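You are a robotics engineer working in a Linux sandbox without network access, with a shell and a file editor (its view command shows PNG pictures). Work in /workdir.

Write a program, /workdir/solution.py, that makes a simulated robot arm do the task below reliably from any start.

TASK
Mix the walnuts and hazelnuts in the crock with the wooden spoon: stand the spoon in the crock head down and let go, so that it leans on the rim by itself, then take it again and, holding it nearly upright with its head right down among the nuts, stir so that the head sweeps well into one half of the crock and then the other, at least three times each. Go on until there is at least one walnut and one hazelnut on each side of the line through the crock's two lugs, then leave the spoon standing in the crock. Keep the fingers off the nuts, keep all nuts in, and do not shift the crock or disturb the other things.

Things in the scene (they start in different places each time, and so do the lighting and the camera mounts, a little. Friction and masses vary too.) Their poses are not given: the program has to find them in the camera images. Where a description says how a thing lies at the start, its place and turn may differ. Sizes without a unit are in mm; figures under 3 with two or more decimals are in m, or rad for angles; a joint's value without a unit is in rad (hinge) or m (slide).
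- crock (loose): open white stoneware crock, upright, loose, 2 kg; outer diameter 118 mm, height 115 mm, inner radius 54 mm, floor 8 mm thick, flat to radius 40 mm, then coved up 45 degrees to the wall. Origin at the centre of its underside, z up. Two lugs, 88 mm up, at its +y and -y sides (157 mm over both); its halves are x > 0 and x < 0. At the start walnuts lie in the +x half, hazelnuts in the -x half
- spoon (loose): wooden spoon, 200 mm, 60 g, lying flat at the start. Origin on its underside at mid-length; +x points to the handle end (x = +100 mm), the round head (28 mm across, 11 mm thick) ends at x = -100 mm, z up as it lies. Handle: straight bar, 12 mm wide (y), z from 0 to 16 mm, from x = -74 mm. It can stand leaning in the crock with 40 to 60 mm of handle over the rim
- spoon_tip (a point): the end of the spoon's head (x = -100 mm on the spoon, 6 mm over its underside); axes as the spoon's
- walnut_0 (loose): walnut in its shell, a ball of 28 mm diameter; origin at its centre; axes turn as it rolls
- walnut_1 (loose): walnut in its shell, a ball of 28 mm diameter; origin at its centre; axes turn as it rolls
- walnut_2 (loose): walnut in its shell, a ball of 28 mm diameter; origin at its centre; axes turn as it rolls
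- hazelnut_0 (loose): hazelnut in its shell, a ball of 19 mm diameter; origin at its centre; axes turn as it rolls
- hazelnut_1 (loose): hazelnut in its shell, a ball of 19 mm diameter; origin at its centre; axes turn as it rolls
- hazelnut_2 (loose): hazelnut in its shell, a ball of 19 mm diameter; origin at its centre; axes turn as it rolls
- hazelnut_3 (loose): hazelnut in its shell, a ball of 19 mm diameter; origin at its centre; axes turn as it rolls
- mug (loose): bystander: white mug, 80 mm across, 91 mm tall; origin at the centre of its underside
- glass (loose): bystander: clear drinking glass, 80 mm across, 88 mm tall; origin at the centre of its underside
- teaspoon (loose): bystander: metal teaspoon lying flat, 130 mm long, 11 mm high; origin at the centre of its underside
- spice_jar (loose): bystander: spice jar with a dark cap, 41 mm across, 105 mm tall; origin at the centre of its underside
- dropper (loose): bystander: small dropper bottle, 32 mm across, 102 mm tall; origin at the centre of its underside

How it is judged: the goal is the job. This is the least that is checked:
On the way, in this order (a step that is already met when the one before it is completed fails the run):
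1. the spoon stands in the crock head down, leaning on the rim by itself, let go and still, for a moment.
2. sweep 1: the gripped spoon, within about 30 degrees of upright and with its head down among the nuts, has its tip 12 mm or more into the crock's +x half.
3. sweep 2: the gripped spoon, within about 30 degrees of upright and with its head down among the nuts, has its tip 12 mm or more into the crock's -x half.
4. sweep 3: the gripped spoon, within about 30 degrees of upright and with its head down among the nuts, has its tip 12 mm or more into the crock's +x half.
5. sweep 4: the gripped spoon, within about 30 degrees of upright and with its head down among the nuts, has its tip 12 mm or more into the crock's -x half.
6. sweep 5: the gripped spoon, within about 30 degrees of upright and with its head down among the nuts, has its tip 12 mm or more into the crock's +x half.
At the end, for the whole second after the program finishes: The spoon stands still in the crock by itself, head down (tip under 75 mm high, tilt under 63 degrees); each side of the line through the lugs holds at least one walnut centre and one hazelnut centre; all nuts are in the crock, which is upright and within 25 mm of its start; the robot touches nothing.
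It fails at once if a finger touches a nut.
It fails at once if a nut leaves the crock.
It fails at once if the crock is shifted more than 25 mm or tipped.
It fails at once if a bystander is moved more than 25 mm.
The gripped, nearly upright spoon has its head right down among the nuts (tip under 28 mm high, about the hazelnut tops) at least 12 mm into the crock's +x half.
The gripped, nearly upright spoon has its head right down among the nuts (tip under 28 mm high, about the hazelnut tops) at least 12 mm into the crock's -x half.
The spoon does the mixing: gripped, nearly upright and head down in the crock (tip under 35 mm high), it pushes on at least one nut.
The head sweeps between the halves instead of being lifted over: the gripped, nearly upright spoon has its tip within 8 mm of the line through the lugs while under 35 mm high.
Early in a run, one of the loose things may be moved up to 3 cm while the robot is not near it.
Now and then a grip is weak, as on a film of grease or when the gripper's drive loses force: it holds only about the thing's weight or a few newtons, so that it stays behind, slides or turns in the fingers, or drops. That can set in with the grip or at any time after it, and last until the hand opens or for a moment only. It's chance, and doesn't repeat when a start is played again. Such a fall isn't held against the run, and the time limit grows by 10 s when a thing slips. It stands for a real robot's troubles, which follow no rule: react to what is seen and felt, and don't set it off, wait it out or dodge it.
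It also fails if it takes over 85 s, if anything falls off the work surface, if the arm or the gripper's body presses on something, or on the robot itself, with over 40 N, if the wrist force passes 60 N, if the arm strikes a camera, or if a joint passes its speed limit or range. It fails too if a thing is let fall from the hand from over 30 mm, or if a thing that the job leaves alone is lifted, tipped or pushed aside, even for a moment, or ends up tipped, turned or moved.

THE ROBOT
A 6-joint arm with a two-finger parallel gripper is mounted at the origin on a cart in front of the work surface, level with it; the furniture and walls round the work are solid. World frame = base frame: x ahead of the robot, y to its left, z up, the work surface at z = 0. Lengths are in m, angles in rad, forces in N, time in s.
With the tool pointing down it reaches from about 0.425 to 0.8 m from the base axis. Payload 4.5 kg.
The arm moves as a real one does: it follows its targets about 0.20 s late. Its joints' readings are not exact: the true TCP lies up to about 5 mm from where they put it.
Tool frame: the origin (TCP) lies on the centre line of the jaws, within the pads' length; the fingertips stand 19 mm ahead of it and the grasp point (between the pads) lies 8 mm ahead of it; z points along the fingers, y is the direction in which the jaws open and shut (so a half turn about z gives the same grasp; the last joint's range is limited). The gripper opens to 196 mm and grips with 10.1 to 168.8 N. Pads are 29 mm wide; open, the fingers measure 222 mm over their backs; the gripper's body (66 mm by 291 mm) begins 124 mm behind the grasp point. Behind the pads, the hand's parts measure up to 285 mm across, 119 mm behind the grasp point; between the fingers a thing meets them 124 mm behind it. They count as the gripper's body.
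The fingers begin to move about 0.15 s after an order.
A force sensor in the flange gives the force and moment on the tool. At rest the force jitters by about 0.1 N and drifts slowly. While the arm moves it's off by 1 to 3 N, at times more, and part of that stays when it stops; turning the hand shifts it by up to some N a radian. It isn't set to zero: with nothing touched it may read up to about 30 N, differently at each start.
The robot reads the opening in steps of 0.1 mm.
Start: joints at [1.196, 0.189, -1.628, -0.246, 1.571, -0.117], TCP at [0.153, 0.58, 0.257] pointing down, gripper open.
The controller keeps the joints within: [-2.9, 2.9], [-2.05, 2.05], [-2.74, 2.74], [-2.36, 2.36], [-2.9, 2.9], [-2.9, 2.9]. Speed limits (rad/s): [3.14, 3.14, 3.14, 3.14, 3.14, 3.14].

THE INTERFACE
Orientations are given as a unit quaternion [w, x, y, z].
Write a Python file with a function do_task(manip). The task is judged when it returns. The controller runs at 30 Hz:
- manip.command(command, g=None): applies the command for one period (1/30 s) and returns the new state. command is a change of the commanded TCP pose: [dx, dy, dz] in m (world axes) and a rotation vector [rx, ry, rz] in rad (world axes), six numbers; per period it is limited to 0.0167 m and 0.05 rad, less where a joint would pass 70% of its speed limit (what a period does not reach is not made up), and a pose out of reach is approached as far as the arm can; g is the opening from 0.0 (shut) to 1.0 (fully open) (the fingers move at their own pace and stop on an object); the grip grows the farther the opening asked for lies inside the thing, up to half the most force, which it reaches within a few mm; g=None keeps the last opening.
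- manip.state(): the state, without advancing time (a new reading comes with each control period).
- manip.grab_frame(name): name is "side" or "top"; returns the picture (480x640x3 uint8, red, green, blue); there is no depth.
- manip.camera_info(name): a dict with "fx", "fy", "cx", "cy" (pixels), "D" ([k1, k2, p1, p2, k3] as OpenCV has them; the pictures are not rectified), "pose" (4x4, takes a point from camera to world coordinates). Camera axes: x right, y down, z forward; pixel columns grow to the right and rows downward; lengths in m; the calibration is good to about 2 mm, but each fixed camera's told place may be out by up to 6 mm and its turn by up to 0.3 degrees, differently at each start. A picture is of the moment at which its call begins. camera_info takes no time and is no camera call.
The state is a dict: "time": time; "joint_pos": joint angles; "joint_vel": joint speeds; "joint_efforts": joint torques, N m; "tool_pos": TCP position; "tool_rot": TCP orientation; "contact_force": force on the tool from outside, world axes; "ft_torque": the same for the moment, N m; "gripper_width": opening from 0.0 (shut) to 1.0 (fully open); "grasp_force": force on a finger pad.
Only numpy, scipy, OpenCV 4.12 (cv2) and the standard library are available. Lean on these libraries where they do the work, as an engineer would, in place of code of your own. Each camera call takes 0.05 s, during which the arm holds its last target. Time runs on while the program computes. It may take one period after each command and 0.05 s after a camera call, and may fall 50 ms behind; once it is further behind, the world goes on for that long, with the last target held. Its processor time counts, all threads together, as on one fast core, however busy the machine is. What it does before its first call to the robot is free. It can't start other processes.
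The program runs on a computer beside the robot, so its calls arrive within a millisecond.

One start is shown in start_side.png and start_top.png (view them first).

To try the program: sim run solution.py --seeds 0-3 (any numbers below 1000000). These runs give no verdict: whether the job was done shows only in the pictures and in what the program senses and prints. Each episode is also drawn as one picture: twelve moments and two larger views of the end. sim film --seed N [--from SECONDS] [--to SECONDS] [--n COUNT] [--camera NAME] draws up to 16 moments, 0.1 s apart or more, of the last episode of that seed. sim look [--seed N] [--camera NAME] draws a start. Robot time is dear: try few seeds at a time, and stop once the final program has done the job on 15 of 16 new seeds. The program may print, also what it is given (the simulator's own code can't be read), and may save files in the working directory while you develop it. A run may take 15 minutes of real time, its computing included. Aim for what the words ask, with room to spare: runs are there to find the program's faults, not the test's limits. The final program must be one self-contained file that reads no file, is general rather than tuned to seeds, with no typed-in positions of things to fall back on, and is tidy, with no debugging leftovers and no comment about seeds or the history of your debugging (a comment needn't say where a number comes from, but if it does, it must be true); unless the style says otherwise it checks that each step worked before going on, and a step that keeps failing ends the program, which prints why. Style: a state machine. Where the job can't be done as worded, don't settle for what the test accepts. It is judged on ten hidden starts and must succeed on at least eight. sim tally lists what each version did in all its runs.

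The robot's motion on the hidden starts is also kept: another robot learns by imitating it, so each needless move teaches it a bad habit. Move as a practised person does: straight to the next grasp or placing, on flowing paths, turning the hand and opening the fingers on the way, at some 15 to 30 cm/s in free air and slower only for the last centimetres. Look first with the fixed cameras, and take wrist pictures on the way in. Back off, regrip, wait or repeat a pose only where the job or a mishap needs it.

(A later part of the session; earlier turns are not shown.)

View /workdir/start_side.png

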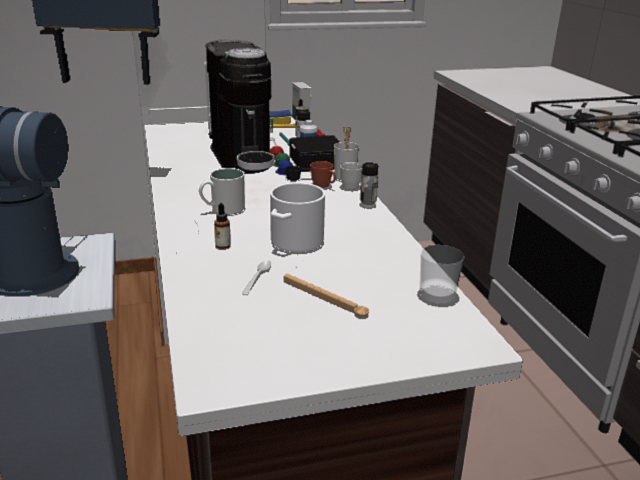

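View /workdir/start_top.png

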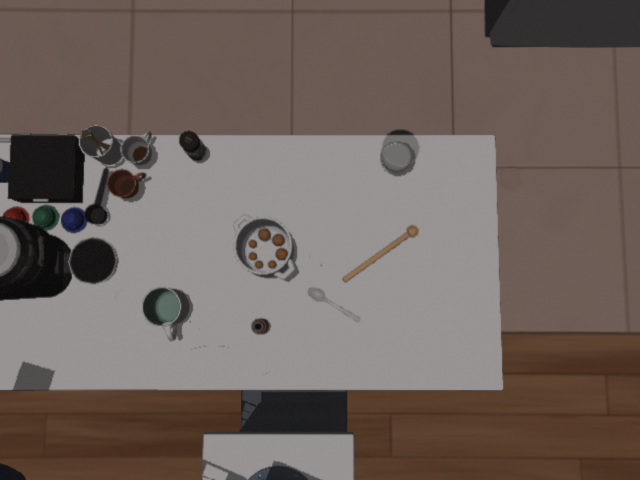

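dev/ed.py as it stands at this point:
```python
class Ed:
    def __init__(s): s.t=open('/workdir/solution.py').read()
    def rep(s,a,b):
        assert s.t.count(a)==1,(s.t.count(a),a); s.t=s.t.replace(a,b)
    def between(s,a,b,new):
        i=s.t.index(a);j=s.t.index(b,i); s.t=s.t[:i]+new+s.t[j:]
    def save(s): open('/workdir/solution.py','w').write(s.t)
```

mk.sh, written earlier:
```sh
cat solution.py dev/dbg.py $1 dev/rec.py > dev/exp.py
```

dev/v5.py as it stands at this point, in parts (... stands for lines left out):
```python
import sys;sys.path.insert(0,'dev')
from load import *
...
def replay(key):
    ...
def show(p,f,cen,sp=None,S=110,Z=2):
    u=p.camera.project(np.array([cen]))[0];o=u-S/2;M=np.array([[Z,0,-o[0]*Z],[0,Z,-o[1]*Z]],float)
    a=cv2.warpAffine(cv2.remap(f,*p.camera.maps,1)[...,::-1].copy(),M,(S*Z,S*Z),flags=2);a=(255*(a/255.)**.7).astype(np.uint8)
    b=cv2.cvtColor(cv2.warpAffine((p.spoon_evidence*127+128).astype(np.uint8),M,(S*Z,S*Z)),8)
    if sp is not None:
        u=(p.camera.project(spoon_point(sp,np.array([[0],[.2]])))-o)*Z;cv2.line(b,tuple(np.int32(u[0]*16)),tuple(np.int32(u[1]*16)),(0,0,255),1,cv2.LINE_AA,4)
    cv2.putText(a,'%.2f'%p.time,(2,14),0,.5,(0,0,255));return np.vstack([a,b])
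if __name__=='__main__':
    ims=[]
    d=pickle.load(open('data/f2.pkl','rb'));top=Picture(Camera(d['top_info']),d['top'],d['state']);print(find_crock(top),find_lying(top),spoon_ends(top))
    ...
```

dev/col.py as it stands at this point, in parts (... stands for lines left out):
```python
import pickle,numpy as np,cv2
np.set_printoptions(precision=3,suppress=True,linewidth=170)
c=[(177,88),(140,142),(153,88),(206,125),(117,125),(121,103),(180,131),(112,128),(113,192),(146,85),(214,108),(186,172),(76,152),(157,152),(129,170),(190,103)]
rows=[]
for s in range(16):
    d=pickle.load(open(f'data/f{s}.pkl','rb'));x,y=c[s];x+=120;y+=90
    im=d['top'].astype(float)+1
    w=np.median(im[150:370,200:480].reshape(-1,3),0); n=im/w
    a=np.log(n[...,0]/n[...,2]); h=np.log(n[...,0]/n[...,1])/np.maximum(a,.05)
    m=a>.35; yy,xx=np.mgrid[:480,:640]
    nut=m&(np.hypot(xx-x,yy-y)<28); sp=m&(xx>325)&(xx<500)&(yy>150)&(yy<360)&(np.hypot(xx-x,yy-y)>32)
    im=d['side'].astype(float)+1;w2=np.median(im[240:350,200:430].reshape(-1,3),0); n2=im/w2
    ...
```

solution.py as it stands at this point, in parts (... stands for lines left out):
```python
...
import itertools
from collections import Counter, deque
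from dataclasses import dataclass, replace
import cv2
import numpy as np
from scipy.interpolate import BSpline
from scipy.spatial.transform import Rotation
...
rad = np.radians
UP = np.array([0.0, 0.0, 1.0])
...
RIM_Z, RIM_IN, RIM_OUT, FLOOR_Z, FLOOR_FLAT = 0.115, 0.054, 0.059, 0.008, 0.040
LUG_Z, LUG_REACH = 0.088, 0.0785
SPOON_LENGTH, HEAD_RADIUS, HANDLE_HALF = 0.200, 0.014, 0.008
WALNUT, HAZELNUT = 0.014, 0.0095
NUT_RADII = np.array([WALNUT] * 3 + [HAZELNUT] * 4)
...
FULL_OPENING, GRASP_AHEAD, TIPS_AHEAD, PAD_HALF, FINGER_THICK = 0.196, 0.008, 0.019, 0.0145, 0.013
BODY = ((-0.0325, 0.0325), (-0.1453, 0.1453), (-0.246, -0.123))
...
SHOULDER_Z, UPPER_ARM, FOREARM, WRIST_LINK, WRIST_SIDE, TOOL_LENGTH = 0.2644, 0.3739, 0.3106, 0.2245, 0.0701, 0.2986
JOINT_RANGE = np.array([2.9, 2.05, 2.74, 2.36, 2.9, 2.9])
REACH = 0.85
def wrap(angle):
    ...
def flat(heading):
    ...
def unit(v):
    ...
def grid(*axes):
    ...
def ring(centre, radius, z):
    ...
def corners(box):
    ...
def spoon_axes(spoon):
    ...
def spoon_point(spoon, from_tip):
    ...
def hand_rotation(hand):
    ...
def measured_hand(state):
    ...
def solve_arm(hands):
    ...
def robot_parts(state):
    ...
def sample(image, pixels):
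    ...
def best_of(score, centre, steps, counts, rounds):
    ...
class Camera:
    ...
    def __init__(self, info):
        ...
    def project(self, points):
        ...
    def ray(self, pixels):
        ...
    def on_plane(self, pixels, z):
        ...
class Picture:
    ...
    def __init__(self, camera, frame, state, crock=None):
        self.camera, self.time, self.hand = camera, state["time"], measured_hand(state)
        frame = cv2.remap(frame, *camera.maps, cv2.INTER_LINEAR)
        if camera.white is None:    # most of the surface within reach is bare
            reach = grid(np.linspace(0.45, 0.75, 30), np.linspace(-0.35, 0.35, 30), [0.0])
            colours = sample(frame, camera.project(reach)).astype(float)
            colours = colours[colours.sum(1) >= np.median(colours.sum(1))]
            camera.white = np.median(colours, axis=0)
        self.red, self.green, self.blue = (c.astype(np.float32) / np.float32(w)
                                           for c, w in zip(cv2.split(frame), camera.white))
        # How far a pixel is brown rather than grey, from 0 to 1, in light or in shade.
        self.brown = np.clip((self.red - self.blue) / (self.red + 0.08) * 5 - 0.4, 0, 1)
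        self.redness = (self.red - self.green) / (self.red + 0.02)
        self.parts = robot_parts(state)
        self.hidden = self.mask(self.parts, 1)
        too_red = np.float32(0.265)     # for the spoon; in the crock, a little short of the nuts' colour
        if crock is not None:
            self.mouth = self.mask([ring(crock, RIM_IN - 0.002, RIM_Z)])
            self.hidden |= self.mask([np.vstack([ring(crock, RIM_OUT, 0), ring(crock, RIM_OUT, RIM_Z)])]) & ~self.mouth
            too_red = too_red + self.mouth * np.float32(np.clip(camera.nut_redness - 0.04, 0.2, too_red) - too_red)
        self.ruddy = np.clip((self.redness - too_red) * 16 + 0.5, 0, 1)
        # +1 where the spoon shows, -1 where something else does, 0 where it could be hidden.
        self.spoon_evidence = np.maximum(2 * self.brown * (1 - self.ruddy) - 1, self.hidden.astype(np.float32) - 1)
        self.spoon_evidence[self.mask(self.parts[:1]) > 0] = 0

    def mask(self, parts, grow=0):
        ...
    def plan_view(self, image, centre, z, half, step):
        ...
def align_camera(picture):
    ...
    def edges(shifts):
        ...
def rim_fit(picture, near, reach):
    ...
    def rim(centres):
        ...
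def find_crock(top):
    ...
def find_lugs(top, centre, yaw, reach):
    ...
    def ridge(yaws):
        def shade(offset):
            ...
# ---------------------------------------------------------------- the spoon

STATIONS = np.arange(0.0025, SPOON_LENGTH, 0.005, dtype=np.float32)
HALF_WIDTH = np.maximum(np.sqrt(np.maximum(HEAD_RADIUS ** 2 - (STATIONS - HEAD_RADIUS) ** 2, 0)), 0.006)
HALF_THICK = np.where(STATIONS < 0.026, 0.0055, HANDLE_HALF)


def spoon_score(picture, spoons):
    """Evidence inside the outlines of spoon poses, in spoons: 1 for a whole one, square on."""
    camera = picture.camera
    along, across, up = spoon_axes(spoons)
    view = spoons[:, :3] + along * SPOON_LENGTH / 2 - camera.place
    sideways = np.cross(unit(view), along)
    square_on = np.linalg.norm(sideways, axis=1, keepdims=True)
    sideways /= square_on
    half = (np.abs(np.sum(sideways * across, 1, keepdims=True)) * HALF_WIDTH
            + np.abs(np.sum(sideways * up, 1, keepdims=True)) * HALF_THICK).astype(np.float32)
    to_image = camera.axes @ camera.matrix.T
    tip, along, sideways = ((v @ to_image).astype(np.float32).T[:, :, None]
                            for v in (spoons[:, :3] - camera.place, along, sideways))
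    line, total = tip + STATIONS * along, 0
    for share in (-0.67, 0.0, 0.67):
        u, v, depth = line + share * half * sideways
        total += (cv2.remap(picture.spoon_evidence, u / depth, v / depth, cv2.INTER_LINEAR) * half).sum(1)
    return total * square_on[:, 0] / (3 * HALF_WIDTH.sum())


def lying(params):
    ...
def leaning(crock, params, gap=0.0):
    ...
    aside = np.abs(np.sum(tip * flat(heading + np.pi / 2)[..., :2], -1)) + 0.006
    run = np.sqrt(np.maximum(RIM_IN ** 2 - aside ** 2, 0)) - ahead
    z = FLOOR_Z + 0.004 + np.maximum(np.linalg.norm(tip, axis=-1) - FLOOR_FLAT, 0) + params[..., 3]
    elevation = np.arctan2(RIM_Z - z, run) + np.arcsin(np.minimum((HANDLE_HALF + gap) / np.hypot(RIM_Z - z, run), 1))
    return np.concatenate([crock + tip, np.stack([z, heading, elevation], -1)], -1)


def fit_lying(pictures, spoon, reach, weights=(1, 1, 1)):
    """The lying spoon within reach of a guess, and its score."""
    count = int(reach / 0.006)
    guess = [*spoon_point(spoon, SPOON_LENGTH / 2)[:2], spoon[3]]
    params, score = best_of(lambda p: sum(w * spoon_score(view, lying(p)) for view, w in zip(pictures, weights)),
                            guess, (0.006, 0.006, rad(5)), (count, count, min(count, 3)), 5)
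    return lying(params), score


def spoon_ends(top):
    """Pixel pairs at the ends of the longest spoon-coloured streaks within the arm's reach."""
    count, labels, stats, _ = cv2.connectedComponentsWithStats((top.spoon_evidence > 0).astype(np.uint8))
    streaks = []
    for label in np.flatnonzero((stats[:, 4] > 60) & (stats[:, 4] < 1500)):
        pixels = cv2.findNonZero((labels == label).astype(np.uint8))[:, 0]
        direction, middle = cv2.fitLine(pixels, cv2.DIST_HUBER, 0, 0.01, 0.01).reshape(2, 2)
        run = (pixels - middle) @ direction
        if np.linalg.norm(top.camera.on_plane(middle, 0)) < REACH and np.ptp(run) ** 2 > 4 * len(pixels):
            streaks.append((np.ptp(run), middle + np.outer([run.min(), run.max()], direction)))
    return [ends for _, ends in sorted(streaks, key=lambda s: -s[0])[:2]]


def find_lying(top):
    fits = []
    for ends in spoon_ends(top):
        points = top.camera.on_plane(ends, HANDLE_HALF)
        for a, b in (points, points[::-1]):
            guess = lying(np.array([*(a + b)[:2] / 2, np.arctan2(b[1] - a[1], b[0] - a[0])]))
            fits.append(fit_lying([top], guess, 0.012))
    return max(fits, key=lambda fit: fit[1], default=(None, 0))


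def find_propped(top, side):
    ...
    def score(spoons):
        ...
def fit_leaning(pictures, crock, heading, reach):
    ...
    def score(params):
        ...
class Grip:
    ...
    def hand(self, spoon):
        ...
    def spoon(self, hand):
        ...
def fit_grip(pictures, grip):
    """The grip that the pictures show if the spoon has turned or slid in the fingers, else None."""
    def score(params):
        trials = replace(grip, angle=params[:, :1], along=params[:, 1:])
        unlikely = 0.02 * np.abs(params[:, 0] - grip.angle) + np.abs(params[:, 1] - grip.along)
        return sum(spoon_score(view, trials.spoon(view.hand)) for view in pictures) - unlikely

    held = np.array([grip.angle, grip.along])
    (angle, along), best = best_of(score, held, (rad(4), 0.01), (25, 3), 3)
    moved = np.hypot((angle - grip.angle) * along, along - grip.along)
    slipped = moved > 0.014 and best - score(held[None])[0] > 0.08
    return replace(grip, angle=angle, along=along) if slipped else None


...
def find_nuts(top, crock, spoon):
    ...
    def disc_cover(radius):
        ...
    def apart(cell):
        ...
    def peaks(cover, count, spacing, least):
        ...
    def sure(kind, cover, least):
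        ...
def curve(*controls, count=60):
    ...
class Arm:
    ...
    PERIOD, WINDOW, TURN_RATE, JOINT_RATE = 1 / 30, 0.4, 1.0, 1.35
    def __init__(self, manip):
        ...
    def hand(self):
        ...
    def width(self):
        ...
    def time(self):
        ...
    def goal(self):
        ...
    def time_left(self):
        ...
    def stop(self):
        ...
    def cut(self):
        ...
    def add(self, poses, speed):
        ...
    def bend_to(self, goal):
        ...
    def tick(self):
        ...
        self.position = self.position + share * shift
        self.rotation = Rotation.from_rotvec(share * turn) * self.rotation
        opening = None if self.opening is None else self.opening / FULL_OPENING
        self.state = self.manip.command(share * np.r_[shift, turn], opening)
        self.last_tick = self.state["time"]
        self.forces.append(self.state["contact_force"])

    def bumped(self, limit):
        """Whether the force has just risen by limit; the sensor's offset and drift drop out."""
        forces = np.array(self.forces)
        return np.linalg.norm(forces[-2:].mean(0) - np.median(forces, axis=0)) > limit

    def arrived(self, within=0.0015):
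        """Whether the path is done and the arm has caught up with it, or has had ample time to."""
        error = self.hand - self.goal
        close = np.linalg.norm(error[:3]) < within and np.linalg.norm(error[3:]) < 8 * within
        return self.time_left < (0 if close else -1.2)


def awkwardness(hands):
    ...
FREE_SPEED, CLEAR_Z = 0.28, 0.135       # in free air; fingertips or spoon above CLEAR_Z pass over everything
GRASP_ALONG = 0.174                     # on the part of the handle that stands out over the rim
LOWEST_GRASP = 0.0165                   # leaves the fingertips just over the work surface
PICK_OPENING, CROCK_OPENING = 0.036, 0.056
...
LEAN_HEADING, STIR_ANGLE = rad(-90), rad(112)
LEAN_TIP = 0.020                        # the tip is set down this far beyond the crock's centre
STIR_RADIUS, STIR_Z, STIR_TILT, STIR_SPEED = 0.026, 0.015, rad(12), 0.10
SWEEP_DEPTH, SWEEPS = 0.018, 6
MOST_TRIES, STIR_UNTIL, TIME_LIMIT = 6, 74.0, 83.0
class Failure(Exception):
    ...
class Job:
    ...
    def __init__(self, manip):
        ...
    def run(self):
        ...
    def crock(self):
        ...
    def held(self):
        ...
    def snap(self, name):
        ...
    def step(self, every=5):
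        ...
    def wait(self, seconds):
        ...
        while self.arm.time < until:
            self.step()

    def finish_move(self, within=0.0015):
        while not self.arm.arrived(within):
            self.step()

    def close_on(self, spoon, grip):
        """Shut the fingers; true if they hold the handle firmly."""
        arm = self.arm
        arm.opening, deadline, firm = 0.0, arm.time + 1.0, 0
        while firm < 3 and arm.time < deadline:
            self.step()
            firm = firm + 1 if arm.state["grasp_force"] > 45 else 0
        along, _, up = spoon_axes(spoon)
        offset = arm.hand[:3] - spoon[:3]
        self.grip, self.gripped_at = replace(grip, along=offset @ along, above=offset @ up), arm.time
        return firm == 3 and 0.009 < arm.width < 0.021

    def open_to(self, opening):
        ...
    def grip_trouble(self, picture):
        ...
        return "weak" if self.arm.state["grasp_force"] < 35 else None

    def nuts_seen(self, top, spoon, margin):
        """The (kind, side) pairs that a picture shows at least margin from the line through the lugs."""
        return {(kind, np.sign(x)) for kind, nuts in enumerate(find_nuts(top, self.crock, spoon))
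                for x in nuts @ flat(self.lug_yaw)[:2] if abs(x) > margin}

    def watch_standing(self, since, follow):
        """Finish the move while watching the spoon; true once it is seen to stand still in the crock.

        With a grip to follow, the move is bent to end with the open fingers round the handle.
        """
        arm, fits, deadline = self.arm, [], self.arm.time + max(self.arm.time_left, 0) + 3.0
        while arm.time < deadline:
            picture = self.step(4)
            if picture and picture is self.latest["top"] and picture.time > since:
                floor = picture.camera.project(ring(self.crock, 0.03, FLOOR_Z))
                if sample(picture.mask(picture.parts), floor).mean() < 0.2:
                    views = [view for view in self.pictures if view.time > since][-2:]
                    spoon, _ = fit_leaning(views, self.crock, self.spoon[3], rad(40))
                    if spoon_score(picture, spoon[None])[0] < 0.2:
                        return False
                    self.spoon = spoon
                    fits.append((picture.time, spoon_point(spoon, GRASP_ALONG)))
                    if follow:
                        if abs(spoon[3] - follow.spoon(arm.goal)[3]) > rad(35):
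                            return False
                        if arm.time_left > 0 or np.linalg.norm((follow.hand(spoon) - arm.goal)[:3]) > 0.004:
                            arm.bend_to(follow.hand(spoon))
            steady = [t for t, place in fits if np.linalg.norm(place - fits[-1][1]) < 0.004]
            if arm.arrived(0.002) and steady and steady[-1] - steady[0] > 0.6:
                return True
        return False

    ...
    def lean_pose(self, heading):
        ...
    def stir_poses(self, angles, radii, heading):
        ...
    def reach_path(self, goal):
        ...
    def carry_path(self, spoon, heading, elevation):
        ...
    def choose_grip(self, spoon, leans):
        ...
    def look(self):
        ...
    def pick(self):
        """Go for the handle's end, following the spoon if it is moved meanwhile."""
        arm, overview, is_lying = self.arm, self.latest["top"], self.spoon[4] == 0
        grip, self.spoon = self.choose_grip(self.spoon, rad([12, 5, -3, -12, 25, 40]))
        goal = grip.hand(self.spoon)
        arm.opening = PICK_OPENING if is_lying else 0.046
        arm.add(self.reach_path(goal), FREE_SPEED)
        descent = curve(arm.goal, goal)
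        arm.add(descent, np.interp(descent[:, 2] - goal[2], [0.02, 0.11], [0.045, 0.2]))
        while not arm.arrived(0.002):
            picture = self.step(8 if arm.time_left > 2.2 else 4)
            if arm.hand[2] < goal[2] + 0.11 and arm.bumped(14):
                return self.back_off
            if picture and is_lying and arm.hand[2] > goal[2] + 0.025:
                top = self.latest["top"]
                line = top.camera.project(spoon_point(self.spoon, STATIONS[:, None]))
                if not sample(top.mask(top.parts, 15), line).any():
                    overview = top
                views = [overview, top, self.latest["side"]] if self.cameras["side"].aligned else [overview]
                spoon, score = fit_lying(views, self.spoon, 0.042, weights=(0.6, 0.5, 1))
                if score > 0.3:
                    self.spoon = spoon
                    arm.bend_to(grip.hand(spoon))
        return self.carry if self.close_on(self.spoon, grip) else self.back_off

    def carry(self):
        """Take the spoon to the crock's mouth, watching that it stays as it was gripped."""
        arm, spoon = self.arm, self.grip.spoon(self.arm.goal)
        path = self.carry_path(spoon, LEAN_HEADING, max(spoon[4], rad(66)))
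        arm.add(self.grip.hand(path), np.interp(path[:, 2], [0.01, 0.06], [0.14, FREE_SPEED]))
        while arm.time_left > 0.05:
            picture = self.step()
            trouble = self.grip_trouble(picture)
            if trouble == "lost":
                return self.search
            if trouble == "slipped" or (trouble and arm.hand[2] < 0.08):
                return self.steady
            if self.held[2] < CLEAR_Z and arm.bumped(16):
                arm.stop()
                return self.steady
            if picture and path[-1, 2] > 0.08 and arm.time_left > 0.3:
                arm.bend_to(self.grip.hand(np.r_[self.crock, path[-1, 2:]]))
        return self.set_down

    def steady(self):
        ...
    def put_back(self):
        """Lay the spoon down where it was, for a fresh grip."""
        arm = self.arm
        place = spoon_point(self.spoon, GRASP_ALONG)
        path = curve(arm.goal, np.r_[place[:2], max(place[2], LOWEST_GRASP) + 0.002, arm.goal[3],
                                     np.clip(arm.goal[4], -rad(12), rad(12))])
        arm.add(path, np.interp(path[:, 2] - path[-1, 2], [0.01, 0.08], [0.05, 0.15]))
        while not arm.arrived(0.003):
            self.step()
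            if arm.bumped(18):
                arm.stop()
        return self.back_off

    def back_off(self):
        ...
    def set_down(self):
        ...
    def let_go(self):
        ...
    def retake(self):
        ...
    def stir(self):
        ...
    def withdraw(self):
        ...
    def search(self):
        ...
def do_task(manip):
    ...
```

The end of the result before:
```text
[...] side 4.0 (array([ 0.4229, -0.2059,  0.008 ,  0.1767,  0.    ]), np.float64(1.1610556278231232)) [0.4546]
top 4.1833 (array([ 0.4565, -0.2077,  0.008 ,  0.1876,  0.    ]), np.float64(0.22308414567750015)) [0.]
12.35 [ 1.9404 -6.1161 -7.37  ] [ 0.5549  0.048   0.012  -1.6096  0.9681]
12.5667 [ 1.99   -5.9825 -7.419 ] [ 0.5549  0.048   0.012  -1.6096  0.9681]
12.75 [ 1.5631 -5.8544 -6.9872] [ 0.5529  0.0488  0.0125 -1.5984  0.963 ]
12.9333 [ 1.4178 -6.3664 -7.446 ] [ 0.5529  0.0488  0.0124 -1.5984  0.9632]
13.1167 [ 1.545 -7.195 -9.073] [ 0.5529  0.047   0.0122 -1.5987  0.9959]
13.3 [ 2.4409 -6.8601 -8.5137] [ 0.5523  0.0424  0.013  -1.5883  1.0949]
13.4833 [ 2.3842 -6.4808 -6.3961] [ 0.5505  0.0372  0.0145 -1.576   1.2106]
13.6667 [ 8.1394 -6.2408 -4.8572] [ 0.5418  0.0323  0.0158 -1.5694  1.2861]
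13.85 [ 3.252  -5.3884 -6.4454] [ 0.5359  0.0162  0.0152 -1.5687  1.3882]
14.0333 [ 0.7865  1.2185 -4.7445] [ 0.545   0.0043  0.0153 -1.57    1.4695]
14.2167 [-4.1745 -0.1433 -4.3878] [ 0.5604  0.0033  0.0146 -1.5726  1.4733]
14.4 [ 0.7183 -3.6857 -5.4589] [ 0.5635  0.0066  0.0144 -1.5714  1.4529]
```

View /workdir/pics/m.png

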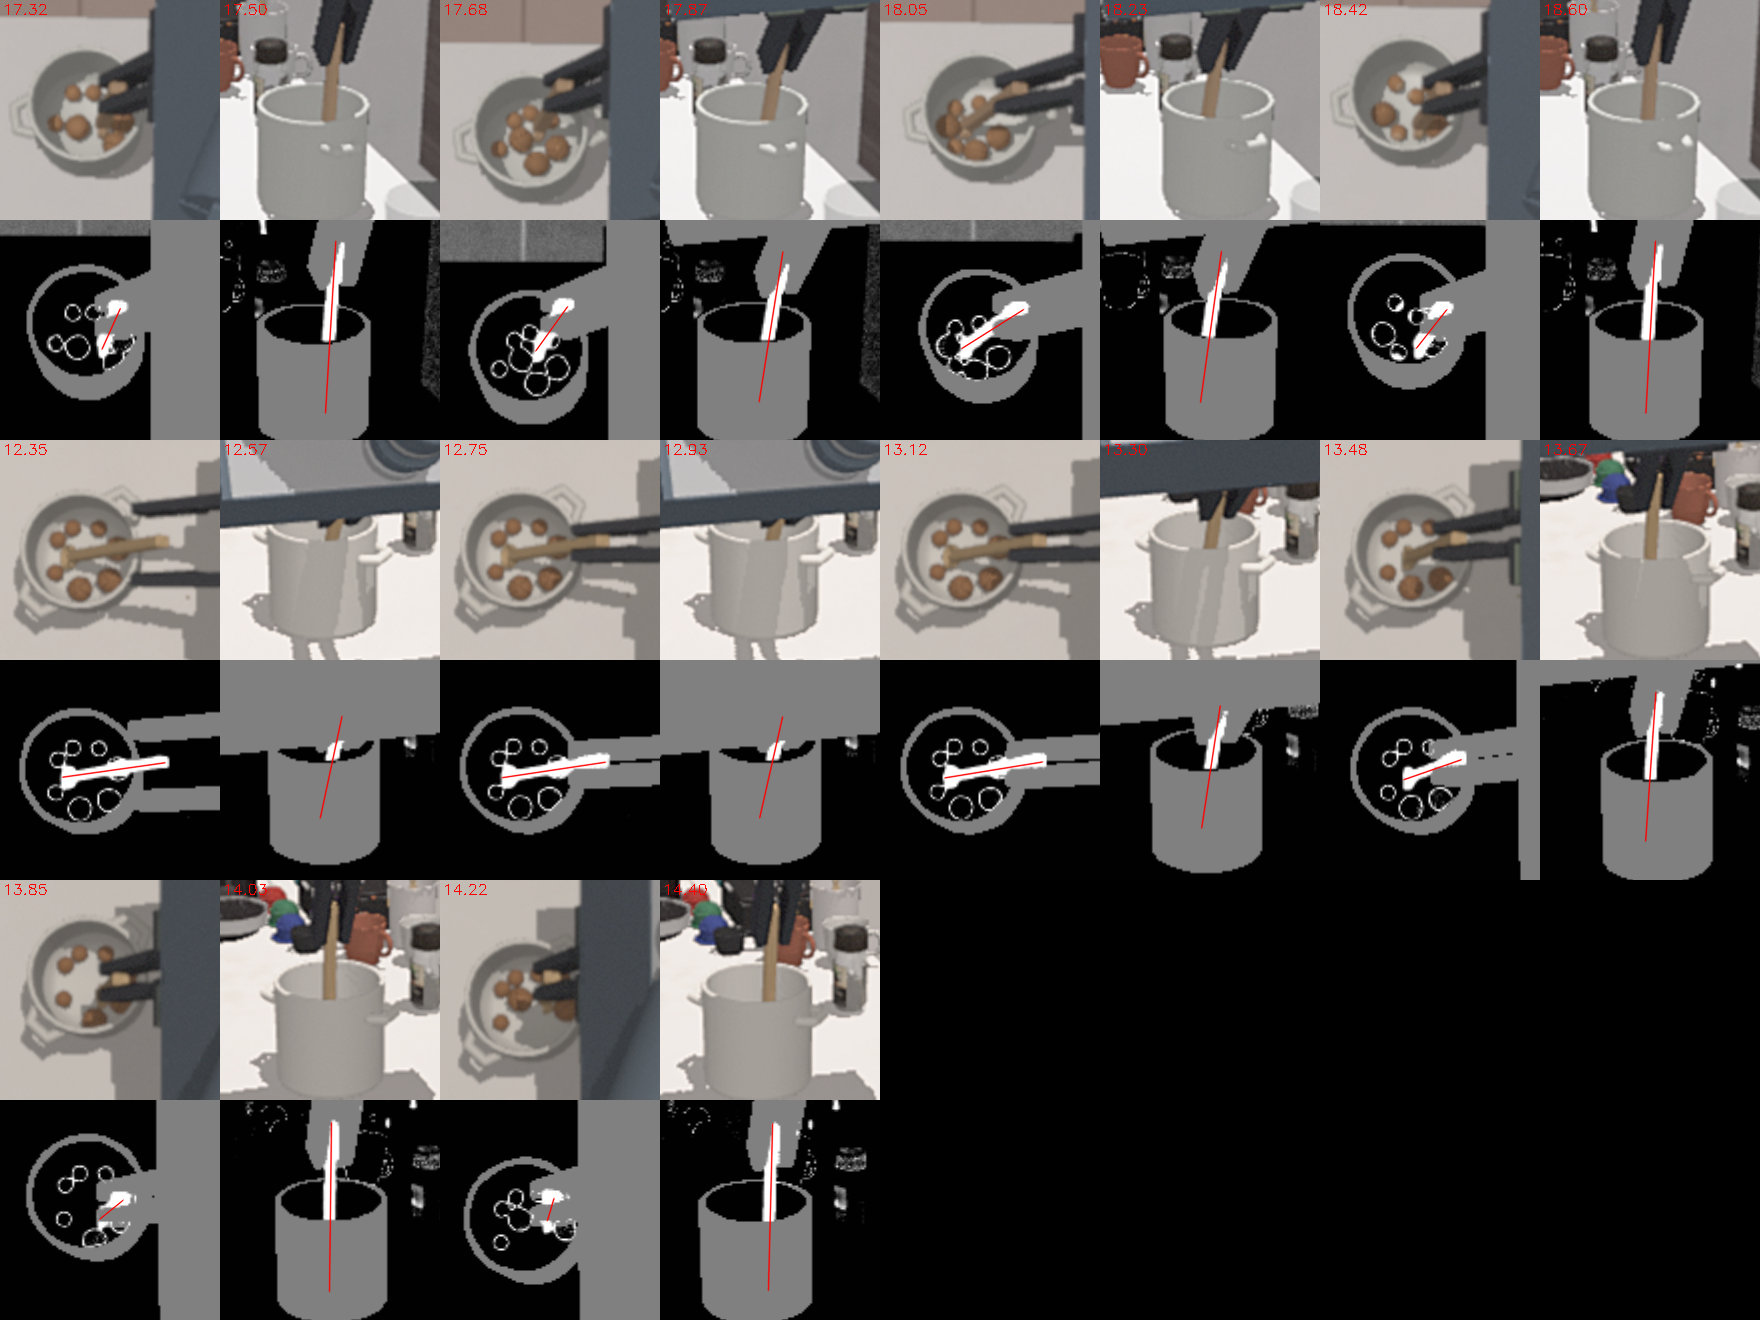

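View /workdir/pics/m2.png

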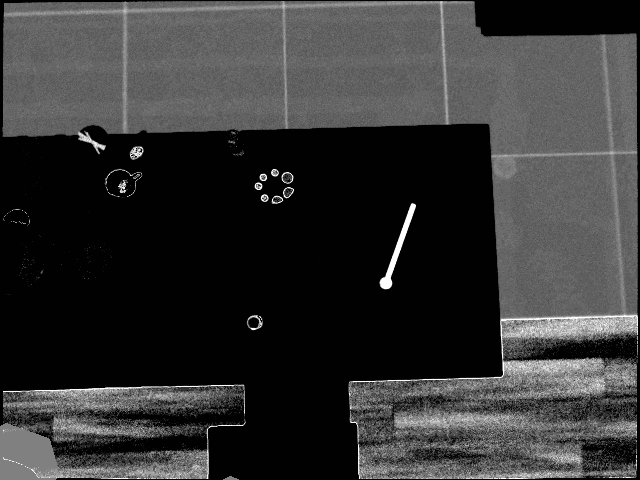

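```bash
cd /workdir; python3 - <<'E'
import sys;sys.path.insert(0,'dev')
from ed import Ed
e=Ed()
e.between("        # +1 where","        self.spoon_evidence[self.mask",'''        # +1 where the spoon shows, -1 where something else does, 0 where it could be hidden.
        red_thing = cv2.dilate(self.brown * self.ruddy, np.ones((3, 3), np.uint8))      # with its pale fringe
        self.spoon_evidence = np.maximum(self.brown * (2 - 1.4 * red_thing) - 1, self.hidden.astype(np.float32) - 1)
''')
e.rep('''def spoon_score(picture, spoons):
    """Evidence inside the outlines of spoon poses, in spoons: 1 for a whole one, square on."""
    camera = picture.camera
''','''def spoon_score(picture, spoons, with_head=True):
    """Evidence inside the outlines of spoon poses: about 1 for a whole spoon seen square on.

    Without its head it counts as a plain rod, which suits views where the head is mostly hidden.
    """
    camera = picture.camera
    width, thickness = (HALF_WIDTH, HALF_THICK) if with_head else (np.full_like(STATIONS, 0.006), 0.007)
''')
e.rep("keepdims=True)) * HALF_WIDTH\n","keepdims=True)) * width\n")
e.rep("keepdims=True)) * HALF_THICK)","keepdims=True)) * thickness)")
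e.rep("(-0.67, 0.0, 0.67)","(-0.85, 0.0, 0.85)")
e.between("def spoon_ends(top)","def find_lying",'''def spoon_ends(top):
    """Pixel pairs at the ends of the spoon-coloured streaks that are within reach and no longer than it."""
    coloured = cv2.morphologyEx((top.spoon_evidence > 0.3).astype(np.uint8), cv2.MORPH_OPEN, np.ones((3, 3), np.uint8))
    _, labels, stats, middles = cv2.connectedComponentsWithStats(coloured)
    distance = np.linalg.norm(top.camera.on_plane(middles, 0), axis=1)
    streaks = []
    for label in np.flatnonzero((stats[:, 4] > 100) & (stats[:, 4] < 1200) & (0.35 < distance) & (distance < REACH)):
        pixels = cv2.findNonZero((labels == label).astype(np.uint8))[:, 0]
        direction, middle = cv2.fitLine(pixels, cv2.DIST_HUBER, 0, 0.01, 0.01).reshape(2, 2)
        run = (pixels - middle) @ direction
        ends = middle + np.outer([run.min(), run.max()], direction)
        length = np.linalg.norm(np.diff(top.camera.on_plane(ends, 0), axis=0))
        if np.ptp(run) ** 2 > 3 * len(pixels) and length < 1.2 * SPOON_LENGTH:
            streaks.append((length, ends))
    return [ends for _, ends in sorted(streaks, key=lambda s: -s[0])[:3]]


''')
e.rep("trials.spoon(view.hand)) for view","trials.spoon(view.hand), False) for view")
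e.save()
E
cat > dev/v6.py <<'E'
import sys;sys.path.insert(0,'dev')
from v5 import *
for key in sys.argv[1:]:
    pics=deque(maxlen=4);g0=None
    for n,p,f,s,l in replay(key):
        if s['grasp_force']<15 or not l[1]: pics.clear();g0=None;continue
        g0=g0 or Grip(*l[1]);grip=g0
        pics.append(p)
        if len(pics)<2: continue
        def score(params):
            trials = replace(grip, angle=params[:, :1], along=params[:, 1:])
            unlikely = 0.02 * np.abs(params[:, 0] - grip.angle) + np.abs(params[:, 1] - grip.along)
            return sum(spoon_score(view, trials.spoon(view.hand),False) for view in pics) - unlikely
        held=np.array([grip.angle,grip.along]);(a,b),best=best_of(score,held,(rad(4),.01),(25,3),3)
        sc=score(held+np.array([[0,0],[rad(8),0],[-rad(8),0],[0,.012],[0,-.012]]))
        print(key,'%.2f %4s da %4.0f dl %4.0f gain %.2f nom %.2f'%(p.time,n,np.degrees(a-held[0]),1e3*(b-held[1]),best-sc[0],sc[0]),(sc[1:]-sc[0]).round(2),'F %.0f'%s['grasp_force'])
E
python3 dev/v6.py 7388 5150; python3 - <<'E'
import sys;sys.path.insert(0,'dev')
from v5 import *
d=pickle.load(open('data/f2.pkl','rb'))
for s in range(16):
    d=pickle.load(open(f'data/f{s}.pkl','rb'));top=Picture(Camera(d['top_info']),d['top'],d['state']);print(s,find_lying(top))
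E
```

```text
7388 8.12  top da   -2 dl    0 gain 0.12 nom 0.56 [-0.76 -0.39 -0.09 -0.09] F 84
7388 8.33 side da   -1 dl    0 gain 0.10 nom 0.92 [-1.54 -0.86 -0.16 -0.16] F 84
7388 8.55  top da   -1 dl    0 gain 0.10 nom 1.20 [-1.51 -0.87 -0.15 -0.19] F 84
7388 8.77 side da    0 dl   -3 gain 0.01 nom 1.19 [-1.44 -1.01 -0.16 -0.17] F 84
7388 8.98  top da    0 dl   -3 gain 0.01 nom 1.00 [-1.49 -1.02 -0.16 -0.22] F 84
7388 9.20 side da   -3 dl   -3 gain 0.08 nom 1.02 [-1.54 -1.   -0.21 -0.28] F 84
7388 9.42  top da   -3 dl    0 gain 0.09 nom 0.81 [-1.57 -0.98 -0.23 -0.28] F 84
7388 9.63 side da   -3 dl   -3 gain 0.15 nom 0.79 [-1.76 -0.73 -0.25 -0.22] F 84
7388 9.85  top da   -3 dl   -3 gain 0.13 nom 0.94 [-1.77 -0.73 -0.28 -0.22] F 84
7388 10.07 side da   -1 dl    0 gain 0.34 nom 1.04 [-1.46 -1.02 -0.28 -0.21] F 84
7388 10.28  top da   -1 dl    0 gain 0.34 nom 1.07 [-1.46 -1.03 -0.28 -0.21] F 84
7388 10.50 side da   -1 dl    0 gain 0.32 nom 1.09 [-1.36 -0.8  -0.25 -0.21] F 84
7388 10.72  top da   -1 dl    0 gain 0.33 nom 1.06 [-1.36 -0.81 -0.24 -0.21] F 84
7388 10.93 side da   -2 dl    0 gain 0.17 nom 1.04 [-1.12 -0.55 -0.23 -0.15] F 84
7388 11.15  top da   -2 dl    0 gain 0.18 nom 1.17 [-1.27 -0.69 -0.22 -0.16] F 84
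7388 11.37 side da   -1 dl   -3 gain 0.02 nom 1.13 [-0.83 -0.49 -0.18 -0.09] F 84
7388 11.58  top da   -1 dl   -5 gain 0.02 nom 1.25 [-1.01 -0.65 -0.18 -0.1 ] F 84
7388 11.80 side da   -1 dl   -5 gain 0.03 nom 1.06 [-0.54 -0.47 -0.13 -0.07] F 84
7388 12.02  top da   -1 dl   -5 gain 0.02 nom 1.05 [-0.53 -0.43 -0.14 -0.05] F 84
7388 12.23 side da   -1 dl   -5 gain 0.04 nom 0.87 [-0.34 -0.36 -0.12 -0.04] F 84
7388 16.03 side da   98 dl    3 gain 0.75 nom -0.39 [-0.04  0.04 -0.14  0.03] F 84
7388 16.22  top da   98 dl    3 gain 1.53 nom -0.84 [-0.06  0.09 -0.22  0.09] F 84
7388 16.40 side da   98 dl    3 gain 1.51 nom -0.78 [-0.06  0.09 -0.26  0.08] F 84
7388 16.58  top da   99 dl    5 gain 1.57 nom -0.89 [-0.06  0.1  -0.25  0.11] F 84
7388 16.77 side da   99 dl    3 gain 1.75 nom -0.90 [-0.05  0.1  -0.23  0.12] F 84
7388 16.95  top da   98 dl   -3 gain 1.77 nom -1.08 [-0.07  0.09 -0.23  0.12] F 84
7388 17.13 side da   97 dl   -3 gain 2.05 nom -1.22 [-0.1   0.14 -0.22  0.09] F 85
7388 17.32  top da   96 dl   -5 gain 2.03 nom -1.38 [-0.1   0.11 -0.21  0.09] F 84
7388 17.50 side da   96 dl   -5 gain 2.28 nom -1.69 [-0.17  0.18 -0.18  0.08] F 84
7388 17.68  top da   96 dl   -5 gain 2.32 nom -1.79 [-0.15  0.17 -0.18  0.07] F 84
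7388 17.87 side da   96 dl   -5 gain 2.24 nom -1.74 [-0.14  0.13 -0.18  0.05] F 84
7388 18.05  top da   97 dl   -5 gain 2.28 nom -1.68 [-0.14  0.15 -0.19  0.04] F 84
7388 18.23 side da   97 dl   -3 gain 2.02 nom -1.44 [-0.1   0.11 -0.18  0.04] F 84
7388 18.42  top da   98 dl    3 gain 1.96 nom -1.39 [-0.09  0.13 -0.15  0.07] F 84
7388 18.60 side da   97 dl   -3 gain 2.24 nom -1.62 [-0.08  0.19 -0.15  0.07] F 84
7388 18.82  top da   96 dl   -5 gain 2.25 nom -1.72 [-0.07  0.17 -0.17  0.06] F 84
7388 19.03 side da   95 dl   -5 gain 2.34 nom -1.80 [-0.08  0.17 -0.17  0.05] F 84
7388 19.25  top da   96 dl    0 gain 2.43 nom -1.80 [-0.09  0.17 -0.18  0.04] F 84
7388 19.47 side da   96 dl    0 gain 2.16 nom -1.59 [-0.1   0.12 -0.18  0.03] F 84
7388 19.68  top da   97 dl    0 gain 2.19 nom -1.54 [-0.13  0.14 -0.15  0.06] F 84
7388 19.90 side da   97 dl    0 gain 2.13 nom -1.48 [-0.12  0.14 -0.13  0.06] F 84
7388 20.12  top da   97 dl    0 gain 2.12 nom -1.44 [-0.13  0.13 -0.14  0.05] F 84
7388 20.33 side da   96 dl   -3 gain 2.04 nom -1.39 [-0.11  0.12 -0.14  0.05] F 84
7388 20.55  top da   96 dl   -3 gain 2.03 nom -1.35 [-0.11  0.11 -0.14  0.05] F 84
7388 20.77 side da   96 dl    0 gain 1.99 nom -1.32 [-0.11  0.12 -0.15  0.05] F 84
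5150 6.28  top da   -3 dl    0 gain 0.03 nom 0.76 [-0.22 -0.03 -0.08 -0.07] F 84
5150 6.50 side da   -1 dl    0 gain 0.01 nom 1.08 [-0.54 -0.18 -0.1  -0.16] F 84
5150 6.72  top da   -1 dl    0 gain 0.00 nom 1.50 [-0.56 -0.24 -0.15 -0.2 ] F 84
5150 6.93 side da    0 dl    0 gain 0.00 nom 1.56 [-0.7  -0.37 -0.15 -0.18] F 84
5150 7.15  top da    0 dl    0 gain 0.00 nom 1.24 [-0.69 -0.4  -0.15 -0.25] F 84
5150 7.37 side da   -1 dl    0 gain 0.01 nom 1.09 [-0.46 -0.32 -0.12 -0.17] F 84
5150 7.58  top da   -1 dl    0 gain 0.02 nom 0.81 [-0.45 -0.29 -0.06 -0.17] F 84
5150 7.80 side da    1 dl    3 gain 0.02 nom 1.04 [-0.23 -0.35 -0.11 -0.15] F 84
5150 8.02  top da    2 dl   -3 gain 0.05 nom 0.91 [-0.16 -0.3  -0.09 -0.05] F 84
5150 8.23 side da    2 dl   -3 gain 0.04 nom 1.18 [-0.2  -0.39 -0.15 -0.09] F 84
5150 8.45  top da    3 dl   -8 gain 0.03 nom 1.18 [-0.22 -0.44 -0.14 -0.08] F 84
5150 8.67 side da    3 dl   -8 gain 0.04 nom 1.05 [-0.16 -0.35 -0.14 -0.05] F 84
5150 8.88  top da    3 dl   -8 gain 0.01 nom 1.07 [-0.21 -0.39 -0.12 -0.05] F 84
5150 9.10 side da    6 dl  -13 gain 0.05 nom 0.72 [-0.   -0.19 -0.08 -0.01] F 84
5150 9.32  top da    7 dl  -10 gain 0.03 nom 0.75 [-0.01 -0.18 -0.08 -0.02] F 84
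5150 9.53 side da    8 dl  -10 gain 0.02 nom 0.61 [-0.02 -0.14 -0.08 -0.01] F 84
5150 12.93 side da    0 dl    0 gain 0.00 nom 0.35 [-0.08 -0.1  -0.06 -0.03] F 84
5150 13.12  top da    0 dl    0 gain 0.00 nom 0.65 [-0.16 -0.21 -0.1  -0.05] F 84
5150 13.30 side da    0 dl    0 gain 0.00 nom 0.76 [-0.14 -0.2  -0.11 -0.06] F 84
5150 13.48  top da    0 dl    0 gain 0.00 nom 0.60 [-0.13 -0.22 -0.08 -0.04] F 84
5150 13.67 side da    0 dl    0 gain 0.00 nom 0.76 [-0.13 -0.22 -0.11 -0.04] F 85
5150 13.85  top da    0 dl   -5 gain 0.00 nom 0.52 [-0.08 -0.25 -0.08 -0.01] F 84
5150 14.03 side da    0 dl   -5 gain 0.00 nom 0.66 [-0.12 -0.28 -0.1  -0.02] F 84
5150 14.22  top da    0 dl  -20 gain 0.01 nom 0.54 [-0.05 -0.18 -0.09 -0.01] F 85
5150 14.40 side da    0 dl  -17 gain 0.01 nom 0.60 [-0.03 -0.23 -0.09  0.01] F 84
5150 14.62  top da   -2 dl  -22 gain 0.02 nom 0.59 [-0.02 -0.15 -0.09  0.  ] F 84
5150 14.83 side da   -1 dl  -25 gain 0.02 nom 0.52 [-0.02 -0.13 -0.07  0.01] F 84
5150 15.05  top da   -3 dl  -13 gain 0.06 nom 0.62 [-0.08 -0.09 -0.08  0.01] F 85
5150 15.27 side da   -3 dl  -15 gain 0.05 nom 0.52 [-0.07 -0.08 -0.05  0.  ] F 84
5150 15.48  top da   -4 dl  -10 gain 0.09 nom 0.63 [-0.13 -0.02 -0.04 -0.01] F 84
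5150 15.70 side da   -4 dl  -10 gain 0.09 nom 0.59 [-0.13 -0.04 -0.05 -0.02] F 85
5150 15.92  top da   -4 dl  -10 gain 0.08 nom 0.64 [-0.16 -0.   -0.05 -0.01] F 84
5150 16.07 side da   -4 dl  -10 gain 0.07 nom 0.61 [-0.16 -0.02 -0.04 -0.01] F 84
5150 16.22  top da   -4 dl   -5 gain 0.10 nom 0.64 [-0.17 -0.01 -0.05  0.  ] F 84
5150 16.37 side da   -4 dl   -5 gain 0.10 nom 0.63 [-0.18 -0.02 -0.04 -0.01] F 84
5150 16.52  top da   -4 dl   -5 gain 0.08 nom 0.65 [-0.19 -0.08 -0.03 -0.01] F 84
0 (array([ 0.4269, -0.1979,  0.008 ,  0.1556,  0.    ]), np.float64(0.38380339920923373))
1 (array([ 0.4565, -0.1549,  0.008 , -2.1798,  0.    ]), np.float64(0.5711896291665194))
2 (array([ 0.4417, -0.2261,  0.008 , -0.3779,  0.    ]), np.float64(0.646234194010046))
3 (array([ 0.6035, -0.2695,  0.008 , -3.0839,  0.    ]), np.float64(0.38781833653522674))
4 (array([ 0.4742, -0.1512,  0.008 , -1.0464,  0.    ]), np.float64(0.6059269698233304))
5 (array([ 0.5177, -0.2742,  0.008 , -2.9442,  0.    ]), np.float64(0.509327029956124))
6 (array([ 0.5029, -0.1486,  0.008 , -2.123 ,  0.    ]), np.float64(0.3359057169506547))
7 (array([ 0.5244, -0.4529,  0.008 ,  2.4528,  0.    ]), np.float64(0.4156719233719235))
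8 (array([ 0.5452, -0.2961,  0.008 ,  0.9329,  0.    ]), np.float64(0.5043633660137172))
9 (array([ 0.6764, -0.16  ,  0.008 , -2.3716,  0.    ]), np.float64(0.47817209084897133))
10 (array([ 0.5039, -0.2769,  0.008 ,  0.0407,  0.    ]), np.float64(0.3667241239955783))
11 (array([ 0.1461, -0.4471,  0.008 ,  1.5749,  0.    ]), np.float64(0.44597953200488627))
12 (array([ 0.4233, -0.2163,  0.008 , -0.7442,  0.    ]), np.float64(0.3901040084653904))
13 (array([ 0.0731,  0.5463,  0.008 , -1.6193,  0.    ]), np.float64(0.5138364750288674))
14 (array([ 0.6475, -0.2188,  0.008 ,  2.9062,  0.    ]), np.float64(0.46520697754361384))
15 (array([ 0.5731, -0.3564,  0.008 , -2.941 ,  0.    ]), np.float64(0.293041694768086))
```

```bash
cd /workdir; python3 - <<'E'
import sys;sys.path.insert(0,'dev')
from ed import Ed
e=Ed()
e.rep("(-0.85, 0.0, 0.85)","(-0.67, 0.0, 0.67)")
e.rep('''        pixels = cv2.findNonZero((labels == label).astype(np.uint8))[:, 0]
''','''        streak = (labels == label).astype(np.uint8)
        around = cv2.dilate(streak, np.ones((15, 15), np.uint8)) > streak
        if np.median(top.brown[around]) > 0.2:      # part of the wooden floor
            continue
        pixels = cv2.findNonZero(streak)[:, 0]
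''')
e.between("    held = np.array([grip.angle","\n\n# ---",'''    held = grip.angle, grip.along
    (angle, along), best = best_of(score, held, (rad(4), 0.01), (25, 3), 3)
    _, unmoved = best_of(score, held, (rad(1), 0.003), (4, 2), 1)
    if best < unmoved + 0.06 or best < 0.1 * len(pictures):
        return None
    # A slide up through the fingers is mostly left in: taking it out wrongly would drive the tip down.
    return replace(grip, angle=angle, along=max(along, grip.along - 0.006))
''')
e.between("    def bumped","    def arrived",'''    @property
    def push(self):
        """The latest change of the outside force, free of the sensor's offset and drift."""
        forces = np.array(self.forces)
        return forces[-2:].mean(0) - np.median(forces, axis=0)

    def bumped(self, limit):
        return np.linalg.norm(self.push) > limit

''')
e.rep("    def close_on(",'''    def give_way(self):
        """After a bump: stop, and move a little the way the contact pushes."""
        arm = self.arm
        arm.stop()
        arm.add([arm.goal + np.r_[0.008 * unit(arm.push), 0, 0]], 0.1)
        self.finish_move(0.003)
        arm.forces.clear()

    def close_on(''')
e.rep('''                arm.stop()
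                return self.steady''','''                self.give_way()
                return self.steady''')
e.rep('''            if arm.bumped(18):
                arm.stop()
''','''            if arm.bumped(18):
                break
''')
e.rep('''                arm.stop()
                if self.held[2] > 0.025:        # on a nut: ease off and come down again
                    arm.add(curve(arm.goal, arm.goal + [0, 0, 0.012, 0, 0]), 0.08)
                    return self.set_down
''','''                self.give_way()
                if self.held[2] > 0.035:        # it came down on a nut
                    return self.set_down
''')
e.rep('''                arm.stop()
                return self.stir''','''                self.give_way()
                return self.stir''')
e.between("            if picture and is_lying and","        return self.carry if self.close_on",'''            if picture and is_lying and arm.hand[2] > goal[2] + 0.025:
                overview = self.follow_lying(overview)
                arm.bend_to(grip.hand(self.spoon))
''')
e.rep("    def watch_standing(",'''    def follow_lying(self, overview):
        """Bring the lying spoon's pose up to date; returns the newest top picture that still shows all of it."""
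        top, side = self.latest["top"], self.latest.get("side")
        if not sample(top.mask(top.parts, 15), top.camera.project(spoon_point(self.spoon, STATIONS[:, None]))).any():
            overview = top
        earlier = fit_lying([overview], self.spoon, 0.042)[0] if overview else None
        if not (side and side.camera.aligned):
            self.spoon = earlier if overview else self.spoon
            return overview
        spoon, score = fit_lying([top, side], self.spoon, 0.042)
        if overview and score > 0.3 and sum(spoon_score(view, earlier[None])[0] for view in (top, side)) < score - 0.2:
            apart = spoon_point(spoon, GRASP_ALONG) - spoon_point(earlier, GRASP_ALONG)
            overview = overview if np.linalg.norm(apart) < 0.006 else None
        if overview:
            self.spoon, _ = fit_lying([overview, top, side], earlier, 0.006)
        elif score > 0.3:
            self.spoon = spoon
        return overview

    def watch_standing(''')
e.rep("reach, weights=(1, 1, 1)):","reach):")
e.rep("sum(w * spoon_score(view, lying(p)) for view, w in zip(pictures, weights)),","sum(spoon_score(view, lying(p)) for view in pictures),")
e.save()
E
cat > dev/stirexp.py <<'E'

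def _stir(self):
    arm=self.arm;spoon=self.grip.spoon(arm.goal);prev=np.array([.008,.008,.015])
    def poses(a,P):
        out,aside=P[:,1]*np.cos(a),P[:,0]*np.sin(a);h=LEAN_HEADING
        tips=np.r_[self.crock,0]+np.outer(out,flat(h))+np.outer(aside,flat(h+np.pi/2))+np.outer(P[:,2],UP)
        return np.c_[tips,np.full(len(a),h),np.arccos(np.sin(STIR_TILT)-out/GRASP_ALONG)]
    a=np.pi+np.linspace(0,6*np.pi,144)
    arm.add(self.grip.hand(curve(spoon,poses(a[:1],prev[None])[0])),.1)
    for pat,T in (((.018,.018,.015),1.5),((.019,.026,.015),1.5),((.023,.023,.019),1.5),((.026,.026,.014),1.5),((.026,.032,.014),1.5),((.022,.022,.014),1.5)):
        pat=np.array(pat);P=prev+np.clip((a-np.pi)/np.pi,0,1)[:,None]*(pat-prev);prev=pat
        H=self.grip.hand(poses(a,P));d=np.linalg.norm(np.diff(np.vstack([arm.goal,H])[:,:3],axis=0),axis=1)
        arm.add(H,np.maximum(d,1e-5)/(T/48));F=[];t0=arm.time
        while arm.time_left>.05:
            self.turns=itertools.cycle(['top']);self.step(4);F.append(np.linalg.norm(arm.push))
            if F[-1]>18: print('abort');return None
        print(pat,'t %.1f-%.1f'%(t0,arm.time),np.percentile(F,[50,90,98,100]).round(1),self.crock)
    arm.cut();self.wait(1.5)
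_stir.__name__='stir'
Job.stir=_stir
E
python3 - <<'E'
import sys;sys.path.insert(0,'dev')
from v5 import *
for s in range(16):
    d=pickle.load(open(f'data/f{s}.pkl','rb'));top=Picture(Camera(d['top_info']),d['top'],d['state']);print(s,find_lying(top))
E
sh mk.sh dev/stirexp.py; sim run dev/exp.py --seeds 0-2
```

```text
0 (array([ 0.4272, -0.1986,  0.008 ,  0.1775,  0.    ]), np.float64(0.9023932867218386))
1 (array([ 0.4561, -0.1557,  0.008 , -2.1798,  0.    ]), np.float64(0.9594885521929324))
2 (array([ 0.4417, -0.2261,  0.008 , -0.3779,  0.    ]), np.float64(1.0004764677444076))
3 (array([ 0.6035, -0.2706,  0.008 , -3.073 ,  0.    ]), np.float64(0.9093537024796968))
4 (array([ 0.4742, -0.1516,  0.008 , -1.0464,  0.    ]), np.float64(0.9254349164907463))
5 (array([ 0.5185, -0.2742,  0.008 , -2.9442,  0.    ]), np.float64(1.0135918961659436))
6 (array([ 0.5028, -0.1491,  0.008 , -2.1394,  0.    ]), np.float64(0.8036301506649498))
7 (array([ 0.5246, -0.4527,  0.008 ,  2.4746,  0.    ]), np.float64(0.9932203663491129))
8 (array([ 0.5457, -0.296 ,  0.008 ,  0.9384,  0.    ]), np.float64(1.065979321720251))
9 (array([ 0.6764, -0.16  ,  0.008 , -2.3716,  0.    ]), np.float64(1.051442995521389))
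10 (array([ 0.5031, -0.2739,  0.008 ,  0.0407,  0.    ]), np.float64(0.9059182485151237))
11 (array([ 0.5196, -0.3466,  0.008 , -2.9238,  0.    ]), np.float64(1.0547033497989506))
12 (array([ 0.4229, -0.2167,  0.008 , -0.7333,  0.    ]), np.float64(0.861390596992333))
13 (array([ 0.4923, -0.4282,  0.008 ,  1.241 ,  0.    ]), np.float64(0.805483567536184))
14 (array([ 0.6475, -0.2188,  0.008 ,  2.9062,  0.    ]), np.float64(0.9070870651719539))
15 (array([ 0.567 , -0.3604,  0.008 , -2.9356,  0.    ]), np.float64(0.7239039416476266))
seed 0: ran (44.23 s, 0.16 s of it while the program computed)
  peaks (forces smoothed over 0.04 s; joint_speed as a share of its limit): {'wrist_N': 10.83, 'joint_speed': 0.48}
  printed:
      0.0 s  look
      0.0 s  pick
       close True w 11.5 angle 12 0 [ 0.4265 -0.2061  0.008   0.1775  0.    ] [ 0.6831 -0.0258]
      5.6 s  carry
      8.5 s  set_down
      9.9 s  let_go
     10.4 s  retake
       close True w 14.1 angle 112 0 [ 0.0011  0.0247  0.012  -1.6429  0.9823] [ 0.6825 -0.0243]
     13.8 s  stir
    [0.018 0.018 0.015] t 13.8-18.7 [ 1.8  6.   8.3 12.3] [ 0.6778 -0.0168]
    [0.019 0.026 0.015] t 18.7-23.2 [2.5 4.4 5.7 7.1] [ 0.6783 -0.0178]
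    [0.023 0.023 0.019] t 23.2-27.7 [1.9 3.7 6.4 7.6] [ 0.6808 -0.017 ]
    [0.026 0.026 0.014] t 27.7-32.2 [2.1 3.9 5.3 5.8] [ 0.676  -0.0178]
    [0.026 0.032 0.014] t 32.2-36.7 [2.6 5.5 8.4 9.6] [ 0.6758 -0.0255]
    [0.022 0.022 0.014] t 36.7-41.2 [1.9 4.  5.8 7.7] [ 0.6735 -0.0278]
    done: the nuts are mixed and the spoon stands in the crock
    log 7388
seed 1: ran (47.84 s, 0.06 s of it while the program computed)
  peaks (forces smoothed over 0.04 s; joint_speed as a share of its limit): {'wrist_N': 10.23, 'joint_speed': 0.38}
  printed:
      0.0 s  look
      0.0 s  pick
       close True w 11.5 angle 12 1 [ 0.485  -0.1718  0.008  -2.1798  0.    ] [0.5537 0.018 ]
      5.9 s  carry
       trouble 6.03 weak dangle 0 dalong 0 F 34
      6.0 s  steady
      6.8 s  put_back
      7.6 s  back_off
      8.7 s  pick
       close True w 11.5 angle 12 1 [ 0.487  -0.174   0.008  -2.1907  0.    ] [0.554  0.0183]
     10.7 s  carry
     12.7 s  set_down
     14.2 s  let_go
     14.6 s  retake
       close True w 11.5 angle 112 1 [ 0.0006  0.0279  0.012  -1.588   0.9653] [0.5528 0.0202]
     17.6 s  stir
    [0.018 0.018 0.015] t 17.6-22.5 [1.8 4.3 5.5 7.9] [0.5521 0.022 ]
    [0.019 0.026 0.015] t 22.5-26.9 [2.7 5.5 6.6 7.5] [0.5521 0.022 ]
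    [0.023 0.023 0.019] t 26.9-31.4 [1.8 3.7 4.5 5.3] [0.5526 0.022 ]
    [0.026 0.026 0.014] t 31.4-35.9 [ 3.2  7.6 10.9 13.3] [0.5523 0.0185]
    [0.026 0.032 0.014] t 35.9-40.5 [2.6 5.8 8.2 9.1] [0.5591 0.0142]
    [0.022 0.022 0.014] t 40.5-44.9 [2.5 5.1 7.  8.3] [0.5661 0.0182]
    done: the nuts are mixed and the spoon stands in the crock
    log 5150
seed 2: ran (43.65 s, 0.07 s of it while the program computed)
  peaks (forces smoothed over 0.04 s; joint_speed as a share of its limit): {'wrist_N': 9.07, 'joint_speed': 0.48}
  printed:
      0.0 s  look
      0.0 s  pick
       close True w 11.5 angle 12 0 [ 0.4538 -0.2104  0.008  -0.3724  0.    ] [0.6683 0.0081]
      6.0 s  carry
      8.5 s  set_down
      9.9 s  let_go
     10.3 s  retake
       close True w 12.0 angle 112 0 [ 0.0039  0.0293  0.0125 -1.6533  0.9559] [0.6683 0.0088]
     13.3 s  stir
    [0.018 0.018 0.015] t 13.3-18.2 [1.2 2.4 3.7 5.1] [0.6678 0.0096]
    [0.019 0.026 0.015] t 18.2-22.7 [ 1.9  5.1  9.7 10.7] [0.6641 0.0176]
    [0.023 0.023 0.019] t 22.7-27.2 [1.9 3.7 6.1 9.8] [0.6643 0.0173]
    [0.026 0.026 0.014] t 27.2-31.7 [2.  4.3 5.2 6.1] [0.6693 0.0168]
    [0.026 0.032 0.014] t 31.7-36.2 [ 2.3  6.7  8.3 10.3] [0.6716 0.0116]
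    [0.022 0.022 0.014] t 36.2-40.8 [1.9 4.2 5.7 6.7] [0.6738 0.0071]
    done: the nuts are mixed and the spoon stands in the crock
    log 7870
seed 0 drawn, picture: /workdir/pics/film_30_0.png
seed 1 drawn, picture: /workdir/pics/film_30_1.png
seed 2 drawn, picture: /workdir/pics/film_30_2.png
3 run
```

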